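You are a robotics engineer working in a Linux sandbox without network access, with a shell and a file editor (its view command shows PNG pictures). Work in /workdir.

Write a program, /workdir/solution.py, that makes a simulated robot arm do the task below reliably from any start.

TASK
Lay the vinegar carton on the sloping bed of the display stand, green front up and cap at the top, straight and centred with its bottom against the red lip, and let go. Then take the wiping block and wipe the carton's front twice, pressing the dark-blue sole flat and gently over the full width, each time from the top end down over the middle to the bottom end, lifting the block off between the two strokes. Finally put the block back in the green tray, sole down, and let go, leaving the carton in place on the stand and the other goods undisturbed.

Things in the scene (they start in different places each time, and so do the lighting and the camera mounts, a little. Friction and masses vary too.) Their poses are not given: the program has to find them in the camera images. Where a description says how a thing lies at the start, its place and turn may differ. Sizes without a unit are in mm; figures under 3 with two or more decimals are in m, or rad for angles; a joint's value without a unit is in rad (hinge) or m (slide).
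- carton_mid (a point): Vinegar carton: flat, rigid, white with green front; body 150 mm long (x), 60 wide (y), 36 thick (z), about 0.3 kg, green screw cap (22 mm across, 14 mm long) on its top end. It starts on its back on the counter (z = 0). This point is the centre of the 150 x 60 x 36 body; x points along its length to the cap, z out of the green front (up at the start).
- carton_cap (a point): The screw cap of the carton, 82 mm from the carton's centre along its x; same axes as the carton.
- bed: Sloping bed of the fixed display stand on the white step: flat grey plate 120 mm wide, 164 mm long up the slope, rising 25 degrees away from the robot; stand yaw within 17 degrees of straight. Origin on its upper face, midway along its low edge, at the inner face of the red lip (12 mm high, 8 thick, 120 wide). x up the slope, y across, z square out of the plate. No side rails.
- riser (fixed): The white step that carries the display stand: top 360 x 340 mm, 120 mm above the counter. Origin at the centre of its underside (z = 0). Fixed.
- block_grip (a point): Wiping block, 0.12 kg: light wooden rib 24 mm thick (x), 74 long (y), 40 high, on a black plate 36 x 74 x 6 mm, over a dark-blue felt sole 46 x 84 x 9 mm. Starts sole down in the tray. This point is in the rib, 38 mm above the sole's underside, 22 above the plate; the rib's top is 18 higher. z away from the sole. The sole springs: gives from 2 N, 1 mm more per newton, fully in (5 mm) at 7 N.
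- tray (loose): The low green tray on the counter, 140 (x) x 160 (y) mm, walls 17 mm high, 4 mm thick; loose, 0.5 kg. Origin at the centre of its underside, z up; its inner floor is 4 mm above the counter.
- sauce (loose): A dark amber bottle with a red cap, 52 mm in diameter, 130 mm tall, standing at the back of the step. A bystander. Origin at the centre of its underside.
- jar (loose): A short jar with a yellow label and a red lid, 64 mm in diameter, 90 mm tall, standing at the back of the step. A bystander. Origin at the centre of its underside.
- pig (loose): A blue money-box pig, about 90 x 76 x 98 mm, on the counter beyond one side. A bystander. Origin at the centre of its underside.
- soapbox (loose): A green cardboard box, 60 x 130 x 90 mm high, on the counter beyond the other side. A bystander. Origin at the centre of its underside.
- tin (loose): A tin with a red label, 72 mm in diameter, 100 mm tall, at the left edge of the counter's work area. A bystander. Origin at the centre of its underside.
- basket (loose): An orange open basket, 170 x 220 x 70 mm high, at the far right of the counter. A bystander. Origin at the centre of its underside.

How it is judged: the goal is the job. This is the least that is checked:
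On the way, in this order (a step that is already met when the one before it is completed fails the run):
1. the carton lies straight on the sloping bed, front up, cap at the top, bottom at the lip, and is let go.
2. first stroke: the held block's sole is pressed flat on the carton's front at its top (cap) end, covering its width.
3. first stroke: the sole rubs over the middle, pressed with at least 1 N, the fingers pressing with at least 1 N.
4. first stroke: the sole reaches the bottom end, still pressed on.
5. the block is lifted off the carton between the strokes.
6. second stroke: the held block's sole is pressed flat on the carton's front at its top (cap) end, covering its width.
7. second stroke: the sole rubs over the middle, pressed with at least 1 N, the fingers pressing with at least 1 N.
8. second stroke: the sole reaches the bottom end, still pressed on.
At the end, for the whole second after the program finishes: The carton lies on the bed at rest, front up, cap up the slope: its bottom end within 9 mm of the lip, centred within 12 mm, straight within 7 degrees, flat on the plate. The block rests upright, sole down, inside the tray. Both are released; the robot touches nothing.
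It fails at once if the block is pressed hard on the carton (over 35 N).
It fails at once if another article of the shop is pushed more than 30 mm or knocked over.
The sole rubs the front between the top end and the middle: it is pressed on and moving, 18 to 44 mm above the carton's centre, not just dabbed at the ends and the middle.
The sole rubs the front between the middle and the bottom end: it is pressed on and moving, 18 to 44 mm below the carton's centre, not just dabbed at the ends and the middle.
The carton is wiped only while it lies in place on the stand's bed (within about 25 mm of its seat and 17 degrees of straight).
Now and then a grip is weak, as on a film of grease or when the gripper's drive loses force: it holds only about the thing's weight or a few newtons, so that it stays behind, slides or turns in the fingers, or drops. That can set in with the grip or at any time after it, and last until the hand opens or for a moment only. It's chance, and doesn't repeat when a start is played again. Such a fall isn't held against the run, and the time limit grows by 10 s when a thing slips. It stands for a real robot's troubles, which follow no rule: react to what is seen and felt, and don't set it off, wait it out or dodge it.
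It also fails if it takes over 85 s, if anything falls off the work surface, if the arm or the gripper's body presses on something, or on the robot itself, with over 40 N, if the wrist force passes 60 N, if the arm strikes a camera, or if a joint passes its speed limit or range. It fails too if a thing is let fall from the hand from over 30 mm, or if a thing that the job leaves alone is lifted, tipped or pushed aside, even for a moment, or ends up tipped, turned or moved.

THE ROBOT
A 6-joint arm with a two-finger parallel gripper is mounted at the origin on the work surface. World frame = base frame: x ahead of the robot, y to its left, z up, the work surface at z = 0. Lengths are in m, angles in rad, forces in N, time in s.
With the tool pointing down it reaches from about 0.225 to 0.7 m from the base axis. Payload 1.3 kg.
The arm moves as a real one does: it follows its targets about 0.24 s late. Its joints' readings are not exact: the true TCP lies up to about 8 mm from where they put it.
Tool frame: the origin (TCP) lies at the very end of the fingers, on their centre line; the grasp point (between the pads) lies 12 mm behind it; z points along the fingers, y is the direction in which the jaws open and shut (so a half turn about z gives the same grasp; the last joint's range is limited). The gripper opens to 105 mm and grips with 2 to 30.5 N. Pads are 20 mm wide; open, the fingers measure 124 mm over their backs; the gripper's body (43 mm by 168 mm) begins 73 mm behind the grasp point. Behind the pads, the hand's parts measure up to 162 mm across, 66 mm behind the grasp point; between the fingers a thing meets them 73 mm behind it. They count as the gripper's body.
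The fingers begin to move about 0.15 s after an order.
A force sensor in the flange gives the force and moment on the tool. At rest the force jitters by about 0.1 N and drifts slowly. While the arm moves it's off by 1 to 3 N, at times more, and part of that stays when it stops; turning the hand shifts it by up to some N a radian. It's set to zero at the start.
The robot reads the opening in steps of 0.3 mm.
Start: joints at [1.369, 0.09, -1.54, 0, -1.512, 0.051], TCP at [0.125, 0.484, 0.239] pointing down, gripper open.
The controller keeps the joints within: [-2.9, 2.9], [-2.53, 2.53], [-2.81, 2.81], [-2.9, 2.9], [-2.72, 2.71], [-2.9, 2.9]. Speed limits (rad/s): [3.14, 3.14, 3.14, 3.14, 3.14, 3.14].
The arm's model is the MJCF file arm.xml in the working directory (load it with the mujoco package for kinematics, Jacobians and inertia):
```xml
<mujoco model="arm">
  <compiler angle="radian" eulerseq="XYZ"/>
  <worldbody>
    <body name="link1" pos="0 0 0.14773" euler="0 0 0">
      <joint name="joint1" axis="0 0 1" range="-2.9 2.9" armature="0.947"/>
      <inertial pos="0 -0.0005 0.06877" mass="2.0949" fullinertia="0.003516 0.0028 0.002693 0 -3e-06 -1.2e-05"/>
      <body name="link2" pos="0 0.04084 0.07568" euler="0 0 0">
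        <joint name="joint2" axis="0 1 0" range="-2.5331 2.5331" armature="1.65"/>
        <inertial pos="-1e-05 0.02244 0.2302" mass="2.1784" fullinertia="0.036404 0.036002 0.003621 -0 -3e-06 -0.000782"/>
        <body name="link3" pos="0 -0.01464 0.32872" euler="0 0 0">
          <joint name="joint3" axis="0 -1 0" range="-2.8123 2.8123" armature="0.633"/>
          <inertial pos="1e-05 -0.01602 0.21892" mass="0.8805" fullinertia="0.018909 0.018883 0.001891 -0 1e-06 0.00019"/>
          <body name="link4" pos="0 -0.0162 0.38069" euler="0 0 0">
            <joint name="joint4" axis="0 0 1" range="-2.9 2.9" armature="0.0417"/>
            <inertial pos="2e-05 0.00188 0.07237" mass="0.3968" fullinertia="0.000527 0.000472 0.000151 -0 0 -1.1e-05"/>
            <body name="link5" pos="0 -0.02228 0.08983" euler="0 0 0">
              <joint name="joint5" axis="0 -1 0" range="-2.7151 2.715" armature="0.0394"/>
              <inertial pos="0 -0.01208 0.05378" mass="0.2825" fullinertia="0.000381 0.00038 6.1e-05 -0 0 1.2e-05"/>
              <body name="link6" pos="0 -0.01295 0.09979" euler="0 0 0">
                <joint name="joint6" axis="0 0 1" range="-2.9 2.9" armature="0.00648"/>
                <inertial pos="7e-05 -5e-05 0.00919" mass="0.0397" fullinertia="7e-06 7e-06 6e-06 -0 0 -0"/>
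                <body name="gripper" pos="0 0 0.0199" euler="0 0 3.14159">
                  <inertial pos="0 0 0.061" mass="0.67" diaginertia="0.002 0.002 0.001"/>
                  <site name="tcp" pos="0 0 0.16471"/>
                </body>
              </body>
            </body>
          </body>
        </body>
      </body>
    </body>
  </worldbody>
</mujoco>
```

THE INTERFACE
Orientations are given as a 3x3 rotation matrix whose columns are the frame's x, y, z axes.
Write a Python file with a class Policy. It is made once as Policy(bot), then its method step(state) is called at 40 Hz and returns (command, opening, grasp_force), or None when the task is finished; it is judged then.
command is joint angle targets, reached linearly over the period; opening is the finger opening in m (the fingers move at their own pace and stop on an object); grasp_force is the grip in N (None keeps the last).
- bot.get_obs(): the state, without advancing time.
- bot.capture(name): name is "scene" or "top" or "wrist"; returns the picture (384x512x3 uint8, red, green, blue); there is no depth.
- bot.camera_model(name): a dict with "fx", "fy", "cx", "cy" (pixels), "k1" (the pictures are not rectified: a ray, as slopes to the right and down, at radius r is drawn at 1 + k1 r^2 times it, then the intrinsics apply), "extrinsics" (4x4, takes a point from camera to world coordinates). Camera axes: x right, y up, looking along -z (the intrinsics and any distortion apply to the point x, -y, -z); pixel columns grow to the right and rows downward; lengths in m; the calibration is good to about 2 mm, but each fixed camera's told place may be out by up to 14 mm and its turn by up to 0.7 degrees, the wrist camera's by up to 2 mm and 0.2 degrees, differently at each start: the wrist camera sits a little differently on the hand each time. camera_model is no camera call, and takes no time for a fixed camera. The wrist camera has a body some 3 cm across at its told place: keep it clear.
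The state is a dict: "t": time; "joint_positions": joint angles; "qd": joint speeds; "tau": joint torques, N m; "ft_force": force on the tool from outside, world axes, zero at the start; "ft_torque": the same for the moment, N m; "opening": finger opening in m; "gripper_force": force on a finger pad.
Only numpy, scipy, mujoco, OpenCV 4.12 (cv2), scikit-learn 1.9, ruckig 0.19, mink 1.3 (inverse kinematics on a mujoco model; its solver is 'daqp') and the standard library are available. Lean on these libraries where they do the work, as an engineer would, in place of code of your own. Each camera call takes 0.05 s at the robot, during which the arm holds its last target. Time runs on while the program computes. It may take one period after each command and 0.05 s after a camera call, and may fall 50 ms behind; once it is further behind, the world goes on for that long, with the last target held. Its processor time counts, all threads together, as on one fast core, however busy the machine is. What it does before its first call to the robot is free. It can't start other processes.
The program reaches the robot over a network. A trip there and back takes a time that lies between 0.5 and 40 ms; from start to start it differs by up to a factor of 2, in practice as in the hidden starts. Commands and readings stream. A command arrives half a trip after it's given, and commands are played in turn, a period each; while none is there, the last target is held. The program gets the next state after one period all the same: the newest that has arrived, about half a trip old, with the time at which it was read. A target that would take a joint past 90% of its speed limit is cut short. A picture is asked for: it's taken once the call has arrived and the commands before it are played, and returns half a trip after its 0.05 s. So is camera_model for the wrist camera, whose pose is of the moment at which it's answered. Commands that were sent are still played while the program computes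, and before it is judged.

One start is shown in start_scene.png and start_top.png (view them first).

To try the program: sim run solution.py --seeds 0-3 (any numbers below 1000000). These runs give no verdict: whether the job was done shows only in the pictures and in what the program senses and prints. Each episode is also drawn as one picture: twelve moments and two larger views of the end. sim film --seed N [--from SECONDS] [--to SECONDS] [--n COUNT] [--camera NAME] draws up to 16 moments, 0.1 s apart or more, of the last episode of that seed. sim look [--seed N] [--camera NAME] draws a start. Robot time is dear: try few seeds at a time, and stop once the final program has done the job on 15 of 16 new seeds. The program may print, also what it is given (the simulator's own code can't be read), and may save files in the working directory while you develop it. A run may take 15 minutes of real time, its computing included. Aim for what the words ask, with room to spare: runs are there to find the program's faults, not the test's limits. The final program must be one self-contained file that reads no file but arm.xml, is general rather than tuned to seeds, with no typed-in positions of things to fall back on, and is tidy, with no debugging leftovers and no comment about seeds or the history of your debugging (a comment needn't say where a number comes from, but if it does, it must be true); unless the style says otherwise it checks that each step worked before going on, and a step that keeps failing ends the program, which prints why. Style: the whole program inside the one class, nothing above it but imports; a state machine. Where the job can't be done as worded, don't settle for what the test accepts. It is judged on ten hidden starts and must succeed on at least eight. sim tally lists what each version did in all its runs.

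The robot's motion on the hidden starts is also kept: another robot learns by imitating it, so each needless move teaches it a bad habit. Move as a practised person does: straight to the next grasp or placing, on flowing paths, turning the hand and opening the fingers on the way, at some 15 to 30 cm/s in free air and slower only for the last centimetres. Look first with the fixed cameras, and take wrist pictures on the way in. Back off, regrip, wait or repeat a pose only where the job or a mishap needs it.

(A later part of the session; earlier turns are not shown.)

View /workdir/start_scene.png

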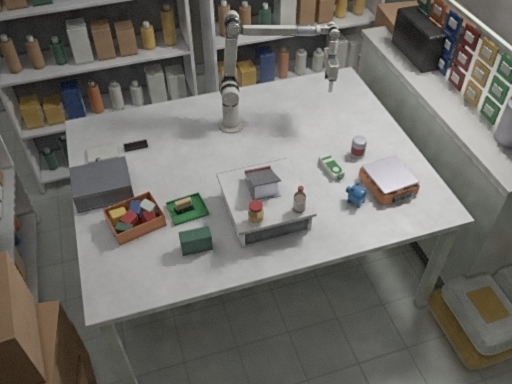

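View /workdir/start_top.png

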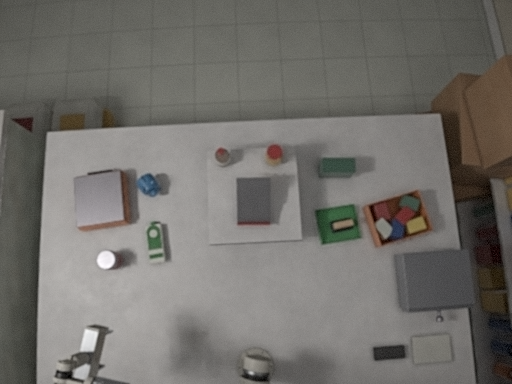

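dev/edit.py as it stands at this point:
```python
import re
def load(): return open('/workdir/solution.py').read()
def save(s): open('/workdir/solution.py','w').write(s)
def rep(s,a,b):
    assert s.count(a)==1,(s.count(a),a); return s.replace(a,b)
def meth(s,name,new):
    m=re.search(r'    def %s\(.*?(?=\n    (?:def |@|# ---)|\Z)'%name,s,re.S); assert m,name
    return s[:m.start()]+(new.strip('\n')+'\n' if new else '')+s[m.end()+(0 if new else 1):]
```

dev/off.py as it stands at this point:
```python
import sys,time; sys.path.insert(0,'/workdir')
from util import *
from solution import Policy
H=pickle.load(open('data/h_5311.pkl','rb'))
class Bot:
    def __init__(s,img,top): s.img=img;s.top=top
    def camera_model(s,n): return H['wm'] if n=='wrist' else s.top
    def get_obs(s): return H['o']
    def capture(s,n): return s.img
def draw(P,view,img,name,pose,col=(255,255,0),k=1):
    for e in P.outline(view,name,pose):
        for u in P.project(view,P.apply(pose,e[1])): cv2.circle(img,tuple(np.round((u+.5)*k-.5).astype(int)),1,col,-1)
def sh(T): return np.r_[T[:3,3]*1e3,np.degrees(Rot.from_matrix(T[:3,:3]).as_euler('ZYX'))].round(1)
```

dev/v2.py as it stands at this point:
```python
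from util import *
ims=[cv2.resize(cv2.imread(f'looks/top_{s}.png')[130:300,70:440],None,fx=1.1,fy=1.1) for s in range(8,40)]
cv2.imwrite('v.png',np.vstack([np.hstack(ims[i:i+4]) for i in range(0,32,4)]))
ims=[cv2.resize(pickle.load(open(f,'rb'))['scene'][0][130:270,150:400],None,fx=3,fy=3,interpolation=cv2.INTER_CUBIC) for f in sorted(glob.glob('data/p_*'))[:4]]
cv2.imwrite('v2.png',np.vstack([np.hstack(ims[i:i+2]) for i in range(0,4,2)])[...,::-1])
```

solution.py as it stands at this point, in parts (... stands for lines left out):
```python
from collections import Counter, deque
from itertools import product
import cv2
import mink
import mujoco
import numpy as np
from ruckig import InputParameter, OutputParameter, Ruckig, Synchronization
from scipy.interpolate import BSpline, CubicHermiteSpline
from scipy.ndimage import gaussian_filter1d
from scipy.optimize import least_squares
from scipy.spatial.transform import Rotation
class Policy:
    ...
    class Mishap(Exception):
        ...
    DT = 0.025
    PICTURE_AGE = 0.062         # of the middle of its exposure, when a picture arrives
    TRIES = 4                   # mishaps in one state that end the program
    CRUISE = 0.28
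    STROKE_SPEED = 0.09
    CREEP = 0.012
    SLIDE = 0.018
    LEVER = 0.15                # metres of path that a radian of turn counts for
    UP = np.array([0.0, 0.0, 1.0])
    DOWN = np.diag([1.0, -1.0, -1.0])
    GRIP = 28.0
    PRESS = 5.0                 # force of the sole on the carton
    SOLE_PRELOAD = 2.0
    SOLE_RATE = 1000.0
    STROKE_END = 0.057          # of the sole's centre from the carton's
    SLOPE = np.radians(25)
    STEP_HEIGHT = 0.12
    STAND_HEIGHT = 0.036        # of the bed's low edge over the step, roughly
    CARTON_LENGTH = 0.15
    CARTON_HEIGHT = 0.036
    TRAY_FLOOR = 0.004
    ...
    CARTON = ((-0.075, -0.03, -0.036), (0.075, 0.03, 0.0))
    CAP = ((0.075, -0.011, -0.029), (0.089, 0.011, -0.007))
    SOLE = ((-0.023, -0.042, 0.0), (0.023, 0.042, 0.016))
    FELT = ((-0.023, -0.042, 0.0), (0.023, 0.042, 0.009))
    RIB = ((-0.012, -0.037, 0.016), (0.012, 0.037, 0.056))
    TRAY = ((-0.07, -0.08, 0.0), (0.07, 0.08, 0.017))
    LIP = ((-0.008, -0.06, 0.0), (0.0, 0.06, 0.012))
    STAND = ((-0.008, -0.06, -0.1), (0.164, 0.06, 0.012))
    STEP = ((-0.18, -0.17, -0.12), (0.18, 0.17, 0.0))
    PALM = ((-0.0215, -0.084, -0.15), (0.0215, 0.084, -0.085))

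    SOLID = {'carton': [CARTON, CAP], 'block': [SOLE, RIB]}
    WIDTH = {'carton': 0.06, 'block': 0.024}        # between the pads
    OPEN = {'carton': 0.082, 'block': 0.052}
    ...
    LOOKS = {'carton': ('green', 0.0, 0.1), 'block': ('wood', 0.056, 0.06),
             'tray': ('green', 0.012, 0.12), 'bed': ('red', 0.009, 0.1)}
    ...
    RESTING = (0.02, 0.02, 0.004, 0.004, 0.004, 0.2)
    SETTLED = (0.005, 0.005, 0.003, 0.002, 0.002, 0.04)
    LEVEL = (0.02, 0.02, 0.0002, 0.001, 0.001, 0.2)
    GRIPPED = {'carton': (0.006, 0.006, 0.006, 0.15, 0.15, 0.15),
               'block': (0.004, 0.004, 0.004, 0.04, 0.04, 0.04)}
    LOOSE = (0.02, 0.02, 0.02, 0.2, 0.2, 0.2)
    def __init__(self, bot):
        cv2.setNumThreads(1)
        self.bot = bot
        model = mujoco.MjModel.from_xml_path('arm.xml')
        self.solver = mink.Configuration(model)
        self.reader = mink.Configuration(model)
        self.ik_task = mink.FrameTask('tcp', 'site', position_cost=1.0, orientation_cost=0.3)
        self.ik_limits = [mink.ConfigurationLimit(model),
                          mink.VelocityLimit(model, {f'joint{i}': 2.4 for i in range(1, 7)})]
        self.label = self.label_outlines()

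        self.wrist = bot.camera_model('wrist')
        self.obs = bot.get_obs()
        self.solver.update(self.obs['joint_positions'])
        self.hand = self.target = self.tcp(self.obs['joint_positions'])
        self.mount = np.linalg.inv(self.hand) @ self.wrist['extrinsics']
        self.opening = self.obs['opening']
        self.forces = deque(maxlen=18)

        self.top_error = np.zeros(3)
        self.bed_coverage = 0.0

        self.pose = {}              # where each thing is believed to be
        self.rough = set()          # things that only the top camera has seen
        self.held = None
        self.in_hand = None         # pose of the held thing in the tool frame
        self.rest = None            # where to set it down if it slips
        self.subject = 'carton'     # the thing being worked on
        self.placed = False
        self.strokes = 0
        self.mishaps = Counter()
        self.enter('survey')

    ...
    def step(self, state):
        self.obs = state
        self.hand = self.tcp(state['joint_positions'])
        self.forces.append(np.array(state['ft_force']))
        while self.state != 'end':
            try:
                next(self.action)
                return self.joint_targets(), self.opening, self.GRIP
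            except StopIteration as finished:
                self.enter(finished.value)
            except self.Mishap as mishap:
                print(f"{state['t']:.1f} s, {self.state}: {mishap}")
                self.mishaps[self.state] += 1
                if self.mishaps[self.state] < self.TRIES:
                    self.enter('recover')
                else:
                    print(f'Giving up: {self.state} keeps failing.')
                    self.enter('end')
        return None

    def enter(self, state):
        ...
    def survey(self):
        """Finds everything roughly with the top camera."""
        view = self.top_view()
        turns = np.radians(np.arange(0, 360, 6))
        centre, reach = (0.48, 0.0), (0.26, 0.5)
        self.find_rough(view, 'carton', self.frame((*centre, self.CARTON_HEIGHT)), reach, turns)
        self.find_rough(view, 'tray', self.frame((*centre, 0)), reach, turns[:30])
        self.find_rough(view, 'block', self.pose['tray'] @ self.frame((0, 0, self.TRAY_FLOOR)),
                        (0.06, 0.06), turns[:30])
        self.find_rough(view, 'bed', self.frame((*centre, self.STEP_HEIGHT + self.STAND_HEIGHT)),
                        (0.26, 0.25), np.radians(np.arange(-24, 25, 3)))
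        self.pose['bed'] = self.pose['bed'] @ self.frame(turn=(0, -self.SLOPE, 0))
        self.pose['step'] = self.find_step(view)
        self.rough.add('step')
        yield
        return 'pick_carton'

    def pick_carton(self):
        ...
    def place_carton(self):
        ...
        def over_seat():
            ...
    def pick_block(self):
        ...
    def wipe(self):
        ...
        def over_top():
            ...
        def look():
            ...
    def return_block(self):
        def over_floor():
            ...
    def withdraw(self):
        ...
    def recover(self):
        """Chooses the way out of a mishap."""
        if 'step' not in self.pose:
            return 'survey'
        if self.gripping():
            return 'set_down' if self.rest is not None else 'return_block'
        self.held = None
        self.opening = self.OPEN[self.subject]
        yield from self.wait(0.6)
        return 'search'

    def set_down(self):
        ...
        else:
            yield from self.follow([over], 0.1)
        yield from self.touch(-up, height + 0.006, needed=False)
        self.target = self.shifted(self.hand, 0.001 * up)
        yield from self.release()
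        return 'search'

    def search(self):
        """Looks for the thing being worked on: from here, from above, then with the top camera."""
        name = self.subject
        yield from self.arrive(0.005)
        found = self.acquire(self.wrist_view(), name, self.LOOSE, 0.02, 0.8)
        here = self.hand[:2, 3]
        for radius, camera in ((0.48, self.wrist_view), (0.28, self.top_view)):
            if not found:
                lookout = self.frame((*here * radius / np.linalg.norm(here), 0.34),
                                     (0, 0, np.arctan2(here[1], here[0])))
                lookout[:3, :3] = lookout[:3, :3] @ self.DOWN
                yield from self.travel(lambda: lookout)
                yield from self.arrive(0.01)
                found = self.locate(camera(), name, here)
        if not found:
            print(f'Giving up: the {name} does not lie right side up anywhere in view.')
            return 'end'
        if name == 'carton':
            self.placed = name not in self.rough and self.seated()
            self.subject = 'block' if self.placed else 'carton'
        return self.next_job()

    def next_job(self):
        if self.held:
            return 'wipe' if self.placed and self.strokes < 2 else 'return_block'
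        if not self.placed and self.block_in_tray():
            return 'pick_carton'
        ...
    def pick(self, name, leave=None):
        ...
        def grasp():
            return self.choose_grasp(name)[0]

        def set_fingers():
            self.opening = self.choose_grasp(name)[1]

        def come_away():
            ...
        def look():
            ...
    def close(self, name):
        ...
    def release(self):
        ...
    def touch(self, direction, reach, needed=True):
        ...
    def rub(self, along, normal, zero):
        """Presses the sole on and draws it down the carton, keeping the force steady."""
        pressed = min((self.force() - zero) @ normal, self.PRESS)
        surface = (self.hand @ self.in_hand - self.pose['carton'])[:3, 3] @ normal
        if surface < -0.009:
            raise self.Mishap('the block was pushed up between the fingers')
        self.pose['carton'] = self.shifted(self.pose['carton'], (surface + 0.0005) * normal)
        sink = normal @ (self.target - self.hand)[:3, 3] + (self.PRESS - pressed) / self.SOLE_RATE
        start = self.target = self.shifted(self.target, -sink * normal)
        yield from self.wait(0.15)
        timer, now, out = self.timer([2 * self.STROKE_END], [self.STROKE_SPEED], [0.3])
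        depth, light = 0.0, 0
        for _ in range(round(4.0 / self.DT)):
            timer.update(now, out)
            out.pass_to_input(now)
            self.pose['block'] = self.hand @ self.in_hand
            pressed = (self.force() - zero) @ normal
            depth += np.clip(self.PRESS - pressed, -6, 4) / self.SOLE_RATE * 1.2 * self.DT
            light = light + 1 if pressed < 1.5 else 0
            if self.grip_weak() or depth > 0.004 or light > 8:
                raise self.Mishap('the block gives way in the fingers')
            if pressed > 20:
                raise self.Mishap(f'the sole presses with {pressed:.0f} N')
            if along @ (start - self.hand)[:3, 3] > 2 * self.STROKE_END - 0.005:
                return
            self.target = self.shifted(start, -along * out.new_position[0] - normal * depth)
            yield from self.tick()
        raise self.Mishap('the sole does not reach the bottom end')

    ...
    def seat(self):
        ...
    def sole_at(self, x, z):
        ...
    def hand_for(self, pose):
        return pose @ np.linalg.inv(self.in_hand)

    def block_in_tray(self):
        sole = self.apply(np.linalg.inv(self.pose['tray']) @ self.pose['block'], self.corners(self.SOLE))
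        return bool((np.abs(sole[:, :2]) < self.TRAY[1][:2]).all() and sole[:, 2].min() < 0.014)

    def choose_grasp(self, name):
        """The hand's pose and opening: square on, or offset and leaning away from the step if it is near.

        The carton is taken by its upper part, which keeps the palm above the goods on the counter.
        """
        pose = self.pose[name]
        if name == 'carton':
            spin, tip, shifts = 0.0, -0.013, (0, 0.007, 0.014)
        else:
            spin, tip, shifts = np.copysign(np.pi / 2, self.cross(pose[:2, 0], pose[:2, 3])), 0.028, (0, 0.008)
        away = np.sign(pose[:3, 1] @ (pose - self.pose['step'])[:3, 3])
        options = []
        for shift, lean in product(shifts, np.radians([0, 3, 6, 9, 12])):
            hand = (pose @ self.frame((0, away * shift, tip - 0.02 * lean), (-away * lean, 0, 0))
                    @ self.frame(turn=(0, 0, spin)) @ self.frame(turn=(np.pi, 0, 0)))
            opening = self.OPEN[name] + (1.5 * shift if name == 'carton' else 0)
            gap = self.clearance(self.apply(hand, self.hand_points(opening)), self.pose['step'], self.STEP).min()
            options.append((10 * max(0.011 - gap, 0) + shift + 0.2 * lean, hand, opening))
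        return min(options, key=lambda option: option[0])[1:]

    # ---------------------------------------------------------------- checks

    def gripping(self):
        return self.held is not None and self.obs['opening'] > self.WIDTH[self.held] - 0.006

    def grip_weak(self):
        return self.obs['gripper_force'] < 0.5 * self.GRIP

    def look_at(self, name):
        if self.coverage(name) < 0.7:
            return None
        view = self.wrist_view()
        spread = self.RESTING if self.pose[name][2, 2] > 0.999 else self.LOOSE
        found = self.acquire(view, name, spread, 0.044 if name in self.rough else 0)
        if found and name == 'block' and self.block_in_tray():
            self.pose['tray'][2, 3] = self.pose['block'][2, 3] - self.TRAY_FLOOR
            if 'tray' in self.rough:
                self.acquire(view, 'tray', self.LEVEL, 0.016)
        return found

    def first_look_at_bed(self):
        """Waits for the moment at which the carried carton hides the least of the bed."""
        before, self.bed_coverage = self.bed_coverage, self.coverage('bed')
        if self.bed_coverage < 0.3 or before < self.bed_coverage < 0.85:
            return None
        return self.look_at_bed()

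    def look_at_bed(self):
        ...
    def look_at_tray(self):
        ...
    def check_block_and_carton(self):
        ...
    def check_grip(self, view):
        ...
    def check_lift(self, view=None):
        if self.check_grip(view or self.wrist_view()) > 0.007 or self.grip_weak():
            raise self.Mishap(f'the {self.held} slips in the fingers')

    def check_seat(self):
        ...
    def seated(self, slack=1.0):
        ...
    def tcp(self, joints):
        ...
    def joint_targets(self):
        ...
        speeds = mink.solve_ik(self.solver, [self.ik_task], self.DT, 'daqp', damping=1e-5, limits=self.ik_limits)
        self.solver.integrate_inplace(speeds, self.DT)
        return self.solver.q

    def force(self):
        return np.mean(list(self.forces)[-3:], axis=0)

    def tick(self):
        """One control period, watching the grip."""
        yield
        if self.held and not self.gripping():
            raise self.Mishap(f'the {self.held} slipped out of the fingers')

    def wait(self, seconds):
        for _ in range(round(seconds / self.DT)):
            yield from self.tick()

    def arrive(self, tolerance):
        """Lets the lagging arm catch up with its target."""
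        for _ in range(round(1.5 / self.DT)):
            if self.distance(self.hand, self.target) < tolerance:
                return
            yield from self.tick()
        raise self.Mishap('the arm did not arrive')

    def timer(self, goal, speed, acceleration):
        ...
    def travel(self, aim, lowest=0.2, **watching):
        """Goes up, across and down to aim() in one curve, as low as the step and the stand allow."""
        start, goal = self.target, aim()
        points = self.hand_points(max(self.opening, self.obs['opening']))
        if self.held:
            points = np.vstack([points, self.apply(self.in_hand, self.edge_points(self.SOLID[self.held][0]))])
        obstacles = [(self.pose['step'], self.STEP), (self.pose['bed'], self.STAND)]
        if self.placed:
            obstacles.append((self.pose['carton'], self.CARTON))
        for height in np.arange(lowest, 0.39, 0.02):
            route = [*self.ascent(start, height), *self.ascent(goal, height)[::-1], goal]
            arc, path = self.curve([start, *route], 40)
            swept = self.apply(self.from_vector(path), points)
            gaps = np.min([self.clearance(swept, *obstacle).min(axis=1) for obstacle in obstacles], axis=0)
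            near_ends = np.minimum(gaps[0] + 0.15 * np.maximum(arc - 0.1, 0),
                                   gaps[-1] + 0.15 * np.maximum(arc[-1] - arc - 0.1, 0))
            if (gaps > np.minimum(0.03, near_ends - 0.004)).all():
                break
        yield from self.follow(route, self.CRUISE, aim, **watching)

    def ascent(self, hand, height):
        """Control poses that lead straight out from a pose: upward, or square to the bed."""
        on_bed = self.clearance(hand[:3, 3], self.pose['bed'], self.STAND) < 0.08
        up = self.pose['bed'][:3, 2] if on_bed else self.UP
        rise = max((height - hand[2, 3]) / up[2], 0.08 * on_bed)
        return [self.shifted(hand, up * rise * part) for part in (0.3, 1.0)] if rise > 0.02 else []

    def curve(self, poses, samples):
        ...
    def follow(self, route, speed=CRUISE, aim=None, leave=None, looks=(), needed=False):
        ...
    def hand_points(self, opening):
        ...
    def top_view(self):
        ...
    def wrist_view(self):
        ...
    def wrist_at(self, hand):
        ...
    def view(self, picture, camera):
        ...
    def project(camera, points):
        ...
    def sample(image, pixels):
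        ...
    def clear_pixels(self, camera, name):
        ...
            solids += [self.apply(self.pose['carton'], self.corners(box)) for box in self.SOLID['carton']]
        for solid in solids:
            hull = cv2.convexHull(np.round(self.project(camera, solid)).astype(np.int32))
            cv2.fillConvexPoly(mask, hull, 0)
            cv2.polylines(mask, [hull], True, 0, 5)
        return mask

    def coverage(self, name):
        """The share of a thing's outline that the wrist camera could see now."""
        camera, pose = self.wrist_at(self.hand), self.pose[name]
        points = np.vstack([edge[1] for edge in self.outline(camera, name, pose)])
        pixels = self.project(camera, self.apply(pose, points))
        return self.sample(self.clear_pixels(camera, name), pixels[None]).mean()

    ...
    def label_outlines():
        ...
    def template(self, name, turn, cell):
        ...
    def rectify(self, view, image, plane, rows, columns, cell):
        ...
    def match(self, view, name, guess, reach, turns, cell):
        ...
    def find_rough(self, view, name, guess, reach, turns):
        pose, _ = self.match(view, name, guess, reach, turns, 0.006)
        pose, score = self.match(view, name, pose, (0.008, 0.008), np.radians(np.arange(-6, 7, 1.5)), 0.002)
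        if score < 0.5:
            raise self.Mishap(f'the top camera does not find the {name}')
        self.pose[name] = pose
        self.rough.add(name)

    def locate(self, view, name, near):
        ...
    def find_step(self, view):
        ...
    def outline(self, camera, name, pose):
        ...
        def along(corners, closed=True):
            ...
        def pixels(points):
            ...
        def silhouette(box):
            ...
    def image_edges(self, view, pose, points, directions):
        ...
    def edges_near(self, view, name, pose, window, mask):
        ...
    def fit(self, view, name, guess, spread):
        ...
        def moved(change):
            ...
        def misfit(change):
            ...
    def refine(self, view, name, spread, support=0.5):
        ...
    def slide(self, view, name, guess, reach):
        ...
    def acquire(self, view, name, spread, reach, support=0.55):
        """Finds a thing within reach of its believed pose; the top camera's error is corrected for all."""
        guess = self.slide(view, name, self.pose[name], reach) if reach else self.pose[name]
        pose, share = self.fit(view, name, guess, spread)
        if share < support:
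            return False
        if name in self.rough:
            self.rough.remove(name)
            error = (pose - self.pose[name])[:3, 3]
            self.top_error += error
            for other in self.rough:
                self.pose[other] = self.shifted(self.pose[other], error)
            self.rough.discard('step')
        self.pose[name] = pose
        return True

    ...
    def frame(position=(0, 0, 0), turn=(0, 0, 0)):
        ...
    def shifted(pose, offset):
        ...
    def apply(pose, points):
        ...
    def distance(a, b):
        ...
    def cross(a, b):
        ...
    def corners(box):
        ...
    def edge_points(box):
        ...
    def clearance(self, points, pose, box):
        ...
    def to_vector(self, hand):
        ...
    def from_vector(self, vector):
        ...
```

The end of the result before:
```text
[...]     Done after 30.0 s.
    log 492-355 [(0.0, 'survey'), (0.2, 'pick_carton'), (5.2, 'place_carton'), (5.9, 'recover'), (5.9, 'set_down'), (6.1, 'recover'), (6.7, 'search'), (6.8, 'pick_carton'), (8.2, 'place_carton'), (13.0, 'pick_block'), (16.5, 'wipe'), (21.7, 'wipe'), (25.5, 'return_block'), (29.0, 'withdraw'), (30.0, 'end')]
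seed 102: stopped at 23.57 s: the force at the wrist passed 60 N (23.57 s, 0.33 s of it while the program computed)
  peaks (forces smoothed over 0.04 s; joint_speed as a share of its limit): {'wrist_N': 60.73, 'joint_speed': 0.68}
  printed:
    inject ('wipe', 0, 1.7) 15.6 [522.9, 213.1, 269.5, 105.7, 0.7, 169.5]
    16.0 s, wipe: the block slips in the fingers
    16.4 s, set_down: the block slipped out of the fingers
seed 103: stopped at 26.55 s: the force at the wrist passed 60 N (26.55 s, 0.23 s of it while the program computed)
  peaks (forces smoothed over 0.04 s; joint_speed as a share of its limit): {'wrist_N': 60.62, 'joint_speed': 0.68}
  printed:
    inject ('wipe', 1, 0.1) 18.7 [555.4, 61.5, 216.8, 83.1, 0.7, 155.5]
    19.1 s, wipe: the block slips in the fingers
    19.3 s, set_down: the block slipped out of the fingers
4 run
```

```bash
cd /workdir; sim film --seed 100 --from 5.1 --to 9.6 --n 12 --camera top; sim film --seed 102 --from 15.5 --to 23.5 --n 12 --camera wrist;sim film --seed 103 --from 18.5 --to 26.5 --n 16 --camera wrist; ls -t pics | head -8
```

View /workdir/pics/part_4_100.png

View /workdir/pics/part_5_102.png

View /workdir/pics/part_6_103.png

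```text
picture: /workdir/pics/part_4_100.png
picture: /workdir/pics/part_5_102.png
picture: /workdir/pics/part_6_103.png
part_6_103.png
part_5_102.png
part_4_100.png
film_29_103.png
film_29_102.png
film_29_101.png
film_29_100.png
film_25_106.png
```

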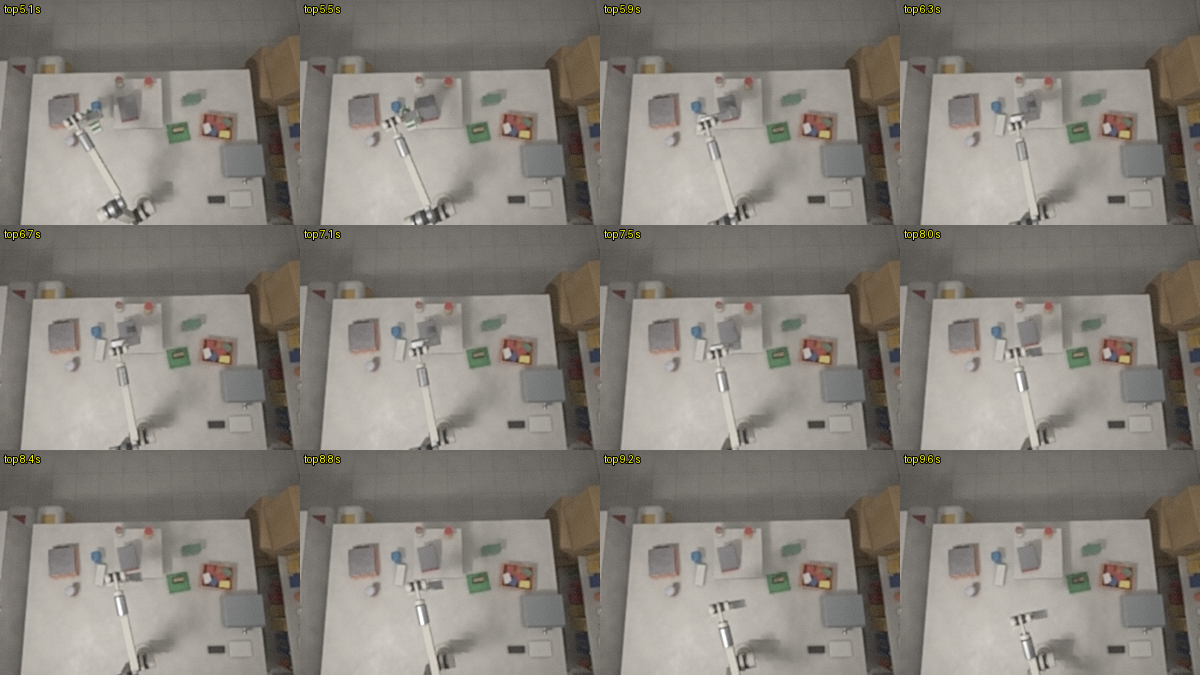

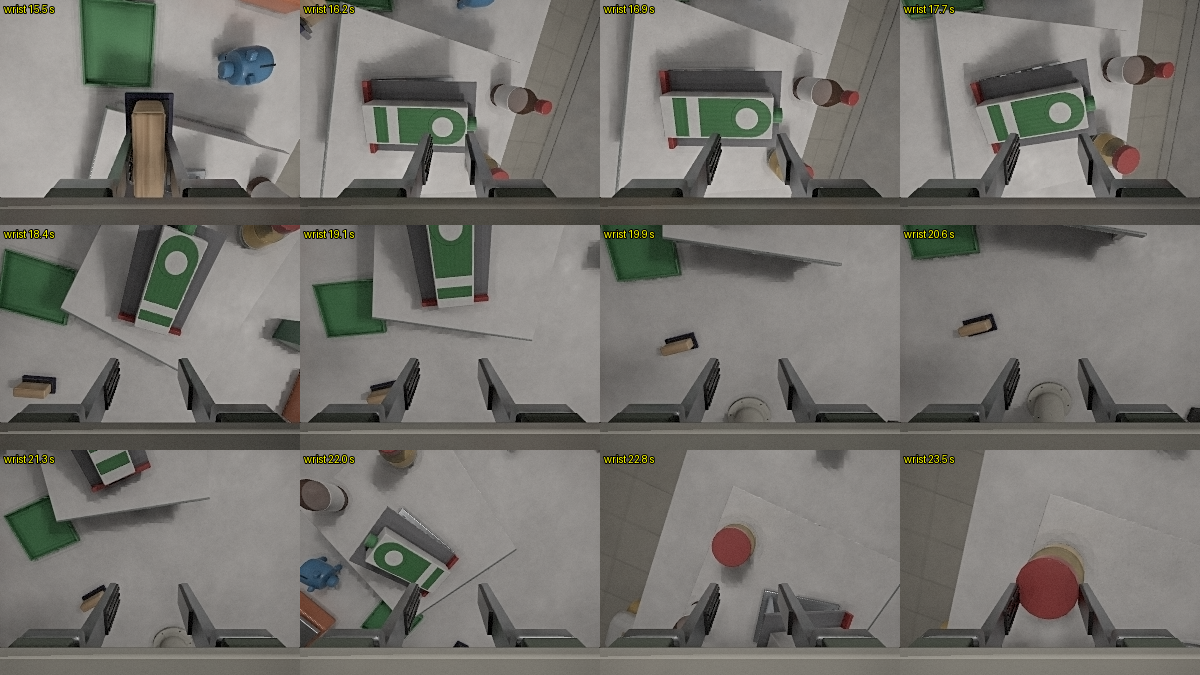

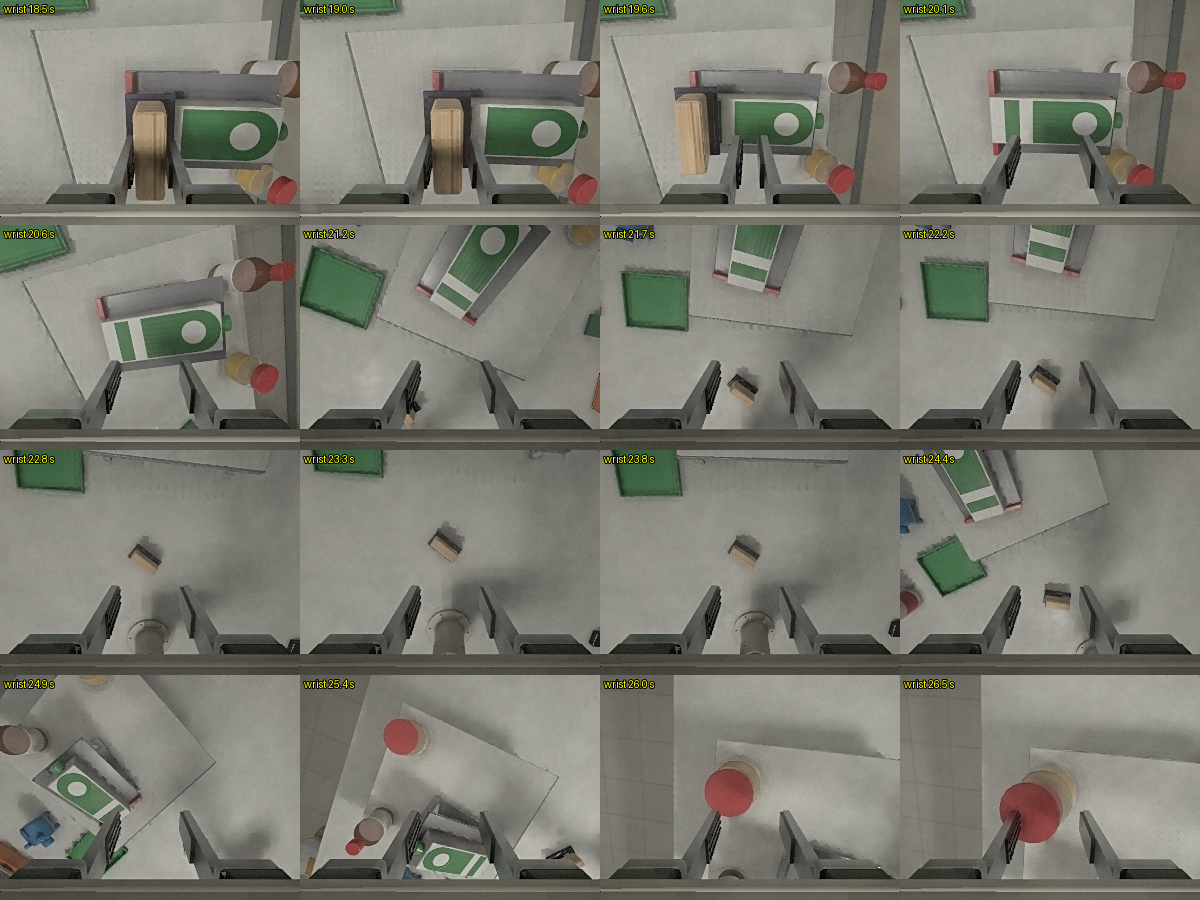

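```bash
cd /workdir; cat > dev/e6.py <<'E'
from edit import *
s=load()
s=meth(s,'top_view','')
s=rep(s,"view = self.top_view()","view = self.view(self.bot.capture('top'), self.bot.camera_model('top'))")
s=rep(s,"        self.top_error = np.zeros(3)\n","")
s=rep(s,"            self.top_error += error\n","")
s=rep(s,"        self.forces = deque(maxlen=18)\n","        self.forces = deque(maxlen=18)\n        self.trail = deque(maxlen=12)\n")
s=rep(s,"        self.forces.append(","        self.trail.append(self.hand)\n        self.forces.append(")
s=meth(s,'search','''
    def search(self):
        """Looks for the thing being worked on: first from here, then from above."""
        name = self.subject
        yield from self.arrive(0.005)
        found = self.acquire(self.wrist_view(), name, self.LOOSE, 0.02, 0.75)
        bearing = np.arctan2(self.hand[1, 3], self.hand[0, 3])
        for radius in (0.55, 0.42, 0.3):
            if found:
                break
            lookout = self.frame(turn=(0, 0, bearing)) @ self.frame((radius, 0, 0.34), (np.pi, 0, 0))
            yield from self.travel(lambda: lookout)
            yield from self.arrive(0.01)
            found = self.locate(self.wrist_view(), name)
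        if not found:
            print(f'Giving up: the {name} does not lie right side up anywhere within reach.')
            return 'end'
        if name == 'carton':
            self.placed = self.seated()
            self.subject = 'block' if self.placed else 'carton'
        return self.next_job()
''')
s=meth(s,'locate','''
    def locate(self, view, name):
        """Finds a fallen thing on whichever surface it has come to rest."""
        surfaces = [(self.frame((*view['hand'][:2, 3], 0)), (0.26, 0.34)),
                    (self.pose['step'], (0.18, 0.17)),
                    (self.pose['bed'] @ self.frame((0.08, 0, 0)), (0.08, 0.06))]
        if name == 'block' and self.placed:
            surfaces.append((self.pose['carton'], (0.08, 0.04)))
        height = self.frame((0, 0, self.CARTON_HEIGHT if name == 'carton' else 0))
        best = 0.75
        for surface, reach in surfaces:
            for pose, score in self.match(view, name, surface @ height, reach, self.ALL_TURNS, 0.005, 3):
                if score < 0.45 or not self.REACH[0] < np.hypot(*pose[:2, 3]) < self.REACH[1]:
                    continue
                pose, support = self.fit(view, name, self.slide(view, name, pose, 0.012), self.LOOSE)
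                if support > best and pose[2, 2] > 0.8 and self.coverage(name, pose) > 0.6:
                    best, self.pose[name] = support, pose
        return best > 0.75
''')
s=rep(s,"    UP = np","    REACH = (0.24, 0.72)\n    ALL_TURNS = np.radians(np.arange(0, 360, 6))\n    UP = np")
s=rep(s,"turns = np.radians(np.arange(0, 360, 6))\n        centre","turns = self.ALL_TURNS\n        centre")
s=rep(s,"def coverage(self, name):","def coverage(self, name, pose):")
s=rep(s,"camera, pose = self.wrist_at(self.hand), self.pose[name]","camera = self.wrist_at(self.hand)")
s=rep(s,"self.coverage(name) <","self.coverage(name, self.pose[name]) <")
s=rep(s,"self.coverage('bed')","self.coverage('bed', self.pose['bed'])")
s=meth(s,'match','''
    def match(self, view, name, guess, reach, turns, cell, count=1):
        """Slides and turns a thing in the plane of a guessed pose. Yields the best poses with their scores."""
        colour, height, half = self.LOOKS[name]
        rows, columns = (round(extent / cell) for extent in reach)
        margin = round(half / cell)
        image = self.rectify(view, view[colour], guess @ self.frame((0, 0, height)),
                             rows + margin, columns + margin, cell)
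        image[::2, ::2] += 0.03     # a faint pattern, so that blank areas score nothing
        scores = np.array([cv2.matchTemplate(image, self.template(name, turn, cell), cv2.TM_CCOEFF_NORMED)
                           for turn in turns])
        for _ in range(count):
            best = turn, row, column = np.unravel_index(scores.argmax(), scores.shape)
            offset = ((row - rows) * cell, (column - columns) * cell, 0)
            yield guess @ self.frame(offset, (0, 0, turns[turn])), scores[best]
            scores[:, max(row - margin, 0):row + margin, max(column - margin, 0):column + margin] = 0
''')
s=rep(s,"pose, _ = self.match(view, name, guess, reach, turns, 0.006)","pose, _ = next(self.match(view, name, guess, reach, turns, 0.006))")
s=rep(s,"pose, score = self.match(view, name, pose, (0.008, 0.008), np.radians(np.arange(-6, 7, 1.5)), 0.002)","pose, score = next(self.match(view, name, pose, (0.008, 0.008), np.radians(np.arange(-6, 7, 1.5)), 0.002))")
s=meth(s,'tick','''
    def tick(self):
        """One control period, watching for knocks and for a failing grip."""
        yield
        if np.linalg.norm(self.force() - self.forces[0]) > self.KNOCK:
            self.target = self.trail[0]
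            self.forces.clear()
            raise self.Mishap('the hand has run into something')
        if self.held and not self.gripping():
            raise self.Mishap(f'the {self.held} slipped out of the fingers')
        near_rest = self.rest is not None and self.distance(self.hand, self.rest) < 0.15
        if self.held and near_rest and self.grip_weak() and self.state != 'set_down':
            raise self.Mishap(f'the grip on the {self.held} has gone weak')
''')
s=rep(s,"            self.forces.clear()\n","            self.forces.extend([self.force()] * self.forces.maxlen)\n")
s=rep(s,"    SOLE_PRELOAD = 2.0\n","    KNOCK = 20.0                # a sudden force that no step of the job should meet\n")
s=rep(s," > 0.007 or self.grip_weak():"," > 0.007:")
s=rep(s,"if self.grip_weak() or depth > 0.004","if depth > 0.004")
s=rep(s,"""            if pressed > 20:
                raise self.Mishap(f'the sole presses with {pressed:.0f} N')
""","""            if pressed > 3 * self.PRESS:
                self.target = self.shifted(self.hand, 0.004 * normal)
                raise self.Mishap(f'the sole presses with {pressed:.0f} N')
""")
s=meth(s,'choose_grasp','''
    def choose_grasp(self, name):
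        """The hand's pose and opening: square on if there is room, else offset, leaning or higher up.

        The carton is taken by its upper part, which keeps the palm above the goods on the counter.
        """
        pose = self.pose[name]
        if name == 'carton':
            spin, tip, rises, shifts = 0.0, -0.013, (0,), (0, 0.007, 0.014)
        else:
            spin = np.copysign(np.pi / 2, self.cross(pose[:2, 0], pose[:2, 3]))
            tip, rises, shifts = 0.028, (0, 0.012), (0, 0.008)
        options = sorted((shift + 0.2 * lean + 2 * rise, shift, lean, rise, side)
                         for shift, lean, rise, side in product(shifts, np.radians([0, 4, 8, 12]), rises, (1, -1)))
        grasps = []
        for _, shift, lean, rise, side in options:
            hand = (pose @ self.frame((0, side * shift, tip + rise - 0.02 * lean), (-side * lean, 0, 0))
                    @ self.frame(turn=(0, 0, spin)) @ self.frame(turn=(np.pi, 0, 0)))
            opening = self.OPEN[name] + (1.5 * shift if name == 'carton' else 0)
            grasps.append((self.room(self.apply(hand, self.hand_points(opening))), hand, opening))
            if grasps[-1][0] > 0.011:
                break
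        room, hand, opening = max(grasps, key=lambda grasp: grasp[0])
        if room < 0.002:
            raise self.Mishap(f'there is no room for the hand around the {name}')
        return hand, opening

    def room(self, points):
        """The least distance of a set of points from the step, the stand and the placed carton."""
        obstacles = [('step', self.STEP), ('bed', self.STAND), ('bed', self.LIP)]
        if self.placed:
            obstacles.append(('carton', self.CARTON))
        return np.min([self.clearance(points, self.pose[name], box).min(axis=-1) for name, box in obstacles], axis=0)
''')
s=rep(s,"(0.164, 0.06, 0.012))","(0.164, 0.06, 0.0))")
s=rep(s,"""        obstacles = [(self.pose['step'], self.STEP), (self.pose['bed'], self.STAND)]
        if self.placed:
            obstacles.append((self.pose['carton'], self.CARTON))
        for height""","        for height")
s=rep(s,"""            swept = self.apply(self.from_vector(path), points)
            gaps = np.min([self.clearance(swept, *obstacle).min(axis=1) for obstacle in obstacles], axis=0)
""","""            gaps = self.room(self.apply(self.from_vector(path), points))
""")
s=rep(s,"        on_bed = self.clearance(hand[:3, 3], self.pose['bed'], self.STAND) < 0.08\n","        on_bed = self.clearance(hand[:3, 3], self.pose['bed'], self.OVER_BED) < 0\n")
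s=rep(s,"    STEP = (","    OVER_BED = ((-0.008, -0.06, 0.0), (0.164, 0.06, 0.1))\n    STEP = (")
s=rep(s,"        self.opening = self.OPEN[self.subject]\n","        self.opening = max(self.OPEN[self.subject], self.obs['opening'])\n")
save(s)
E
python dev/e6.py
cat > dev/plan.py <<'E'
# kinematic dry run of the planned paths over the surveyed layouts
from off import *
from solw import Policy as W
import itertools
rows=[]
for s in range(8,56):
    img=cv2.imread(f'looks/top_{s}.png')[...,::-1].copy()
    w=W(Bot(img,H['top'][1]));next(w.action);C=pose([.66,0,.12])@np.linalg.inv(w.pose['step'])
    q0=np.array([1.369,.09,-1.54,0,-1.512,.051]);b=Bot(img,H['top'][1]);P=Policy(b)
    P.solver.update(q0);P.hand=P.target=fk(q0);P.pose={k:C@v for k,v in w.pose.items()};P.obs=dict(P.obs,opening=.082)
    out=[];Q=[];err=[]
    def go(aim,**k):
        n=0;g=1;zs=[];cov=0;low=1
        for _ in P.travel(aim,**k):
            Q.append(P.joint_targets());P.hand=fk(Q[-1]);err.append(P.distance(P.hand,P.target));n+=1
            pts=P.hand_points(P.opening)
            if P.held: pts=np.vstack([pts,P.apply(P.in_hand,P.edge_points(P.SOLID[P.held][0]))])
            w_=P.apply(P.hand,pts);zs.append((P.hand[:3,3],P.room(w_),w_[:,2].min()))
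            if P.held=='carton' and n%2: cov=max(cov,P.coverage('bed',P.pose['bed']))
        p=np.array([z[0] for z in zs]);far=(np.linalg.norm(p[:,:2]-p[0,:2],axis=1)>.03)&(np.linalg.norm(p[:,:2]-p[-1,:2],axis=1)>.03)
        out.append('%.1fs gap%3.0f low%3.0f top%3.0f'%(n/40,1e3*min(z[1] for z,f in zip(zs,far) if f),1e3*min(z[2] for z,f in zip(zs,far) if f),p[:,2].max()*1e3)+(' cov%.2f'%cov if cov else ''))
    P.forces.append(np.zeros(3))
    def grab(n):
        h,P.opening=P.choose_grasp(n);go(lambda:h);out[-1]+=' [%.0f]'%(1e3*P.room(P.apply(h,P.hand_points(P.opening))));P.held=n;P.in_hand=np.linalg.inv(h)@P.pose[n];P.in_hand[1,3]=0;P.opening=P.WIDTH[n];P.obs['opening']=P.opening
    grab('carton');go(lambda:P.hand_for(P.seat()@P.frame((.005,0,.004))),lowest=.3);P.held=None;P.placed=True;P.pose['carton']=P.seat()
    grab('block');go(lambda:P.hand_for(P.sole_at(.057,.004)))
    for _ in P.follow([P.hand_for(P.sole_at(-.057,0))]): Q.append(P.joint_targets())
    hd=P.target[:3,0];fl=P.pose['tray']@P.frame((0,0,.008));h=max([P.hand_for(fl@P.frame(turn=(0,0,t))) for t in (0,np.pi)],key=lambda h:h[:3,0]@hd);go(lambda:h)
    out[-1]+=' [%.0f]'%(1e3*P.room(P.apply(h,P.hand_points(.052))))
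    Q=np.array(Q);print(s,' | '.join(out),'q6 %.1f qd %.1f err %.1f'%(np.abs(Q[:,5]).max(),np.abs(np.diff(Q,axis=0)).max()*40,max(err)*1e3))
E
python dev/plan.py
```

```text
8 2.9s gap158 low170 top239 [108] | 2.8s gap 63 low220 top300 cov0.83 | 3.0s gap 53 low184 top265 [176] | 2.9s gap 62 low160 top321 | 2.8s gap 58 low157 top272 [181] q6 1.9 qd 0.9 err 0.1
9 4.3s gap 52 low161 top239 [37] | 2.8s gap 66 low223 top300 cov0.78 | 2.6s gap 55 low190 top265 [99] | 2.5s gap 59 low169 top321 | 2.3s gap 58 low166 top272 [109] q6 1.1 qd 1.0 err 0.1
10 2.8s gap122 low169 top239 [65] | 2.8s gap 65 low221 top300 cov0.87 | 2.6s gap 54 low187 top265 [112] | 2.6s gap 60 low167 top321 | 2.5s gap 55 low163 top272 [133] q6 1.5 qd 0.9 err 0.1
11 2.7s gap 77 low170 top239 [16] | 2.8s gap 63 low220 top300 cov0.75 | 2.9s gap 48 low185 top265 [187] | 2.7s gap 51 low162 top321 | 2.7s gap 49 low159 top272 [189] q6 2.0 qd 0.8 err 0.1
12 2.8s gap110 low173 top239 [53] | 2.9s gap 68 low224 top300 cov0.73 | 2.5s gap 55 low197 top265 [61] | 2.4s gap 53 low175 top321 | 2.2s gap 52 low172 top272 [70] q6 1.4 qd 1.2 err 0.1
13 4.1s gap 54 low162 top239 [33] | 2.6s gap 63 low220 top300 cov0.71 | 2.8s gap 51 low187 top265 [67] | 2.6s gap 51 low167 top321 | 2.6s gap 52 low161 top272 [84] q6 1.8 qd 0.9 err 0.1
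14 2.4s gap131 low174 top239 [55] | 2.9s gap 68 low224 top300 cov0.79 | 2.9s gap 54 low189 top265 [123] | 2.6s gap 62 low167 top321 | 2.5s gap 58 low163 top272 [133] q6 1.5 qd 0.9 err 0.1
15 4.5s gap 69 low161 top239 [118] | 3.0s gap 65 low222 top300 cov0.97 | 2.7s gap 48 low188 top265 [136] | 2.5s gap 50 low168 top321 | 2.6s gap 47 low160 top272 [133] q6 1.7 qd 1.2 err 0.1
16 4.2s gap 51 low161 top239 [32] | 2.8s gap 67 low223 top300 cov0.87 | 2.6s gap 40 low192 top265 [75] | 2.4s gap 39 low170 top321 | 2.5s gap 39 low163 top272 [83] q6 1.8 qd 0.9 err 0.1
17 2.7s gap203 low172 top239 [155] | 3.3s gap 64 low220 top300 cov0.99 | 2.6s gap 51 low192 top265 [115] | 2.4s gap 51 low170 top321 | 2.3s gap 50 low164 top272 [123] q6 1.6 qd 0.9 err 0.1
18 2.7s gap109 low171 top239 [42] | 2.6s gap 64 low221 top300 cov0.71 | 3.1s gap 54 low180 top265 [210] | 3.0s gap 65 low159 top321 | 3.0s gap 62 low154 top272 [226] q6 1.7 qd 0.9 err 0.1
19 4.2s gap 81 low162 top239 [75] | 2.8s gap 68 low224 top300 cov0.65 | 2.8s gap 49 low187 top265 [100] | 2.6s gap 52 low167 top321 | 2.6s gap 50 low159 top272 [120] q6 1.9 qd 0.9 err 0.1
20 4.2s gap 54 low161 top239 [44] | 2.8s gap 68 low225 top300 cov1.00 | 2.8s gap 55 low187 top265 [123] | 2.8s gap 66 low161 top321 | 2.6s gap 64 low161 top272 [160] q6 1.2 qd 1.2 err 0.1
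21 4.4s gap 76 low161 top239 [106] | 3.0s gap 67 low223 top300 cov0.94 | 2.7s gap 43 low191 top265 [109] | 2.5s gap 44 low169 top321 | 2.5s gap 42 low161 top272 [118] q6 1.4 qd 1.0 err 0.1
22 4.2s gap 30 low162 top239 [12] | 2.4s gap 66 low223 top300 cov0.85 | 3.0s gap 53 low185 top265 [102] | 2.8s gap 59 low161 top321 | 2.7s gap 58 low158 top272 [121] q6 1.8 qd 0.9 err 0.1
23 2.7s gap 83 low172 top239 [17] | 2.6s gap 65 low222 top300 cov0.75 | 2.8s gap 54 low187 top265 [132] | 2.7s gap 60 low162 top321 | 2.6s gap 57 low160 top272 [142] q6 1.9 qd 0.8 err 0.1
24 2.5s gap126 low173 top239 [54] | 2.9s gap 66 low222 top300 cov0.95 | 2.9s gap 55 low186 top265 [168] | 2.8s gap 66 low161 top321 | 2.5s gap 64 low161 top272 [149] q6 1.3 qd 0.8 err 0.1
25 4.2s gap 65 low160 top239 [57] | 2.6s gap 67 low223 top300 cov0.59 | 2.8s gap 44 low185 top265 [104] | 2.8s gap 48 low160 top321 | 2.8s gap 45 low156 top272 [106] q6 2.3 qd 1.3 err 0.1
26 2.6s gap131 low173 top239 [62] | 2.8s gap 66 low223 top300 cov0.73 | 3.0s gap 54 low185 top265 [151] | 2.8s gap 64 low161 top321 | 2.7s gap 61 low158 top272 [153] q6 1.7 qd 0.8 err 0.1
27 2.3s gap257 low177 top239 [204] | 3.1s gap 63 low220 top300 cov0.70 | 3.1s gap 52 low184 top265 [171] | 3.0s gap 58 low160 top321 | 2.9s gap 55 low155 top272 [171] q6 2.3 qd 0.8 err 0.1
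28 4.2s gap 33 low162 top239 [14] | 2.5s gap 64 low221 top300 cov0.77 | 2.9s gap 44 low185 top265 [120] | 2.8s gap 47 low161 top321 | 2.8s gap 43 low156 top272 [118] q6 2.1 qd 0.8 err 0.1
29 2.6s gap174 low172 top239 [121] | 3.2s gap 64 low221 top300 cov0.87 | 2.5s gap 49 low192 top265 [105] | 2.5s gap 49 low169 top321 | 2.4s gap 48 low165 top272 [126] q6 1.7 qd 1.2 err 0.1
30 2.9s gap108 low171 top239 [47] | 2.6s gap 65 low222 top300 cov0.71 | 3.0s gap 53 low182 top265 [180] | 3.0s gap 60 low159 top321 | 3.0s gap 56 low155 top272 [211] q6 2.0 qd 1.0 err 0.1
31 2.9s gap105 low169 top239 [47] | 2.6s gap 64 low221 top300 cov0.87 | 2.6s gap 42 low187 top265 [105] | 2.6s gap 42 low167 top321 | 2.6s gap 38 low161 top272 [104] q6 2.2 qd 1.1 err 0.1
32 4.2s gap 48 low162 top239 [23] | 2.7s gap 65 low222 top300 cov0.84 | 2.6s gap 49 low190 top265 [102] | 2.5s gap 51 low167 top321 | 2.5s gap 48 low162 top272 [129] q6 2.0 qd 1.2 err 0.1
33 4.5s gap 63 low162 top239 [101] | 3.0s gap 63 low220 top300 cov0.89 | 2.4s gap 47 low193 top265 [50] | 2.4s gap 46 low174 top321 | 2.4s gap 46 low164 top272 [73] q6 1.7 qd 1.4 err 0.1
34 4.2s gap 61 low160 top239 [62] | 2.8s gap 64 low221 top300 cov0.66 | 2.7s gap 43 low190 top265 [65] | 2.5s gap 44 low169 top321 | 2.5s gap 45 low163 top272 [90] q6 2.0 qd 0.8 err 0.1
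35 2.7s gap102 low169 top239 [41] | 3.0s gap 68 low224 top300 cov0.89 | 2.9s gap 52 low188 top265 [164] | 2.6s gap 55 low167 top321 | 2.6s gap 51 low160 top272 [186] q6 1.5 qd 1.0 err 0.1
36 4.7s gap 80 low159 top239 [184] | 3.3s gap 65 low222 top300 cov0.89 | 2.6s gap 55 low191 top265 [98] | 2.5s gap 59 low169 top321 | 2.3s gap 55 low164 top272 [103] q6 1.5 qd 1.0 err 0.1
37 3.0s gap 70 low160 top239 [13] | 2.8s gap 66 low223 top300 cov0.89 | 2.8s gap 50 low189 top265 [151] | 2.6s gap 66 low167 top321 | 2.4s gap 64 low163 top272 [154] q6 1.2 qd 0.8 err 0.1
38 4.5s gap 65 low160 top239 [119] | 3.2s gap 67 low223 top300 cov0.87 | 2.4s gap 41 low194 top265 [95] | 2.3s gap 38 low175 top321 | 2.3s gap 36 low166 top272 [95] q6 1.7 qd 1.3 err 0.1
39 3.0s gap 77 low168 top239 [17] | 2.6s gap 66 low222 top300 cov0.82 | 2.8s gap 42 low188 top265 [69] | 2.5s gap 43 low168 top321 | 2.5s gap 42 low159 top272 [97] q6 2.0 qd 0.9 err 0.1
40 2.8s gap155 low171 top239 [104] | 2.9s gap 69 low225 top300 cov0.80 | 2.9s gap 54 low188 top265 [98] | 2.6s gap 61 low167 top321 | 2.5s gap 57 low162 top272 [111] q6 1.7 qd 1.0 err 0.1
41 2.4s gap162 low173 top239 [103] | 2.9s gap 66 low222 top300 cov0.89 | 3.0s gap 54 low185 top265 [139] | 2.9s gap 65 low161 top321 | 2.6s gap 63 low160 top272 [124] q6 1.7 qd 0.8 err 0.1
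42 2.6s gap209 low170 top239 [165] | 3.4s gap 68 low225 top300 cov0.87 | 2.5s gap 52 low194 top265 [120] | 2.4s gap 51 low175 top321 | 2.2s gap 47 low169 top272 [115] q6 1.3 qd 1.1 err 0.1
43 4.0s gap 81 low163 top239 [53] | 2.8s gap 64 low220 top300 cov0.60 | 2.8s gap 47 low185 top265 [165] | 2.7s gap 50 low162 top321 | 2.6s gap 46 low158 top272 [157] q6 1.7 qd 1.2 err 0.1
44 2.6s gap141 low171 top239 [85] | 3.1s gap 63 low220 top300 cov0.85 | 2.5s gap 55 low191 top265 [81] | 2.5s gap 57 low169 top321 | 2.3s gap 57 low165 top272 [91] q6 1.9 qd 1.2 err 0.1
45 4.0s gap 54 low162 top239 [13] | 2.7s gap 67 low223 top300 cov0.63 | 2.9s gap 47 low186 top265 [180] | 2.7s gap 50 low162 top321 | 2.7s gap 47 low157 top272 [156] q6 1.8 qd 0.9 err 0.1
46 2.5s gap123 low171 top239 [62] | 2.7s gap 66 low223 top300 cov0.88 | 3.1s gap 54 low184 top265 [185] | 3.0s gap 65 low160 top321 | 2.8s gap 60 low157 top272 [176] q6 1.7 qd 0.8 err 0.1
47 4.2s gap 43 low161 top239 [15] | 2.9s gap 65 low222 top300 cov0.96 | 2.7s gap 54 low191 top265 [174] | 2.5s gap 58 low168 top321 | 2.4s gap 54 low163 top272 [174] q6 1.1 qd 1.1 err 0.1
48 4.3s gap 53 low161 top239 [48] | 2.9s gap 63 low220 top300 cov0.73 | 2.8s gap 54 low185 top265 [163] | 2.8s gap 64 low161 top321 | 2.6s gap 62 low161 top272 [167] q6 1.5 qd 0.9 err 0.1
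49 2.6s gap140 low172 top239 [82] | 2.9s gap 67 low224 top300 cov0.86 | 2.9s gap 54 low187 top265 [151] | 2.8s gap 64 low162 top321 | 2.6s gap 59 low159 top272 [127] q6 1.5 qd 0.9 err 0.1
50 2.5s gap190 low171 top239 [140] | 3.2s gap 65 low222 top300 cov0.87 | 2.6s gap 45 low192 top265 [65] | 2.4s gap 44 low175 top321 | 2.4s gap 43 low166 top272 [74] q6 2.0 qd 0.9 err 0.1
51 2.8s gap 98 low169 top239 [39] | 2.7s gap 67 low224 top300 cov0.55 | 3.2s gap 53 low182 top265 [228] | 3.0s gap 62 low159 top321 | 2.9s gap 58 low156 top272 [227] q6 1.5 qd 1.2 err 0.1
52 2.6s gap113 low170 top239 [52] | 2.8s gap 63 low220 top300 cov0.85 | 2.9s gap 54 low183 top265 [158] | 2.8s gap 65 low161 top321 | 2.7s gap 62 low159 top272 [144] q6 1.8 qd 1.2 err 0.1
53 4.5s gap 67 low161 top239 [119] | 2.9s gap 63 low220 top300 cov0.86 | 2.8s gap 48 low185 top265 [129] | 2.7s gap 51 low161 top321 | 2.7s gap 50 low157 top272 [126] q6 2.0 qd 1.1 err 0.1
54 2.8s gap131 low170 top239 [78] | 3.1s gap 67 low224 top300 cov0.90 | 2.5s gap 56 low197 top265 [37] | 2.4s gap 61 low175 top321 | 2.1s gap 65 low172 top272 [61] q6 1.4 qd 1.0 err 0.1
55 4.3s gap 96 low160 top239 [111] | 3.2s gap 66 low223 top300 cov1.00 | 2.5s gap 55 low194 top265 [82] | 2.4s gap 58 low175 top321 | 2.1s gap 53 low170 top272 [94] q6 1.1 qd 1.2 err 0.1
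```

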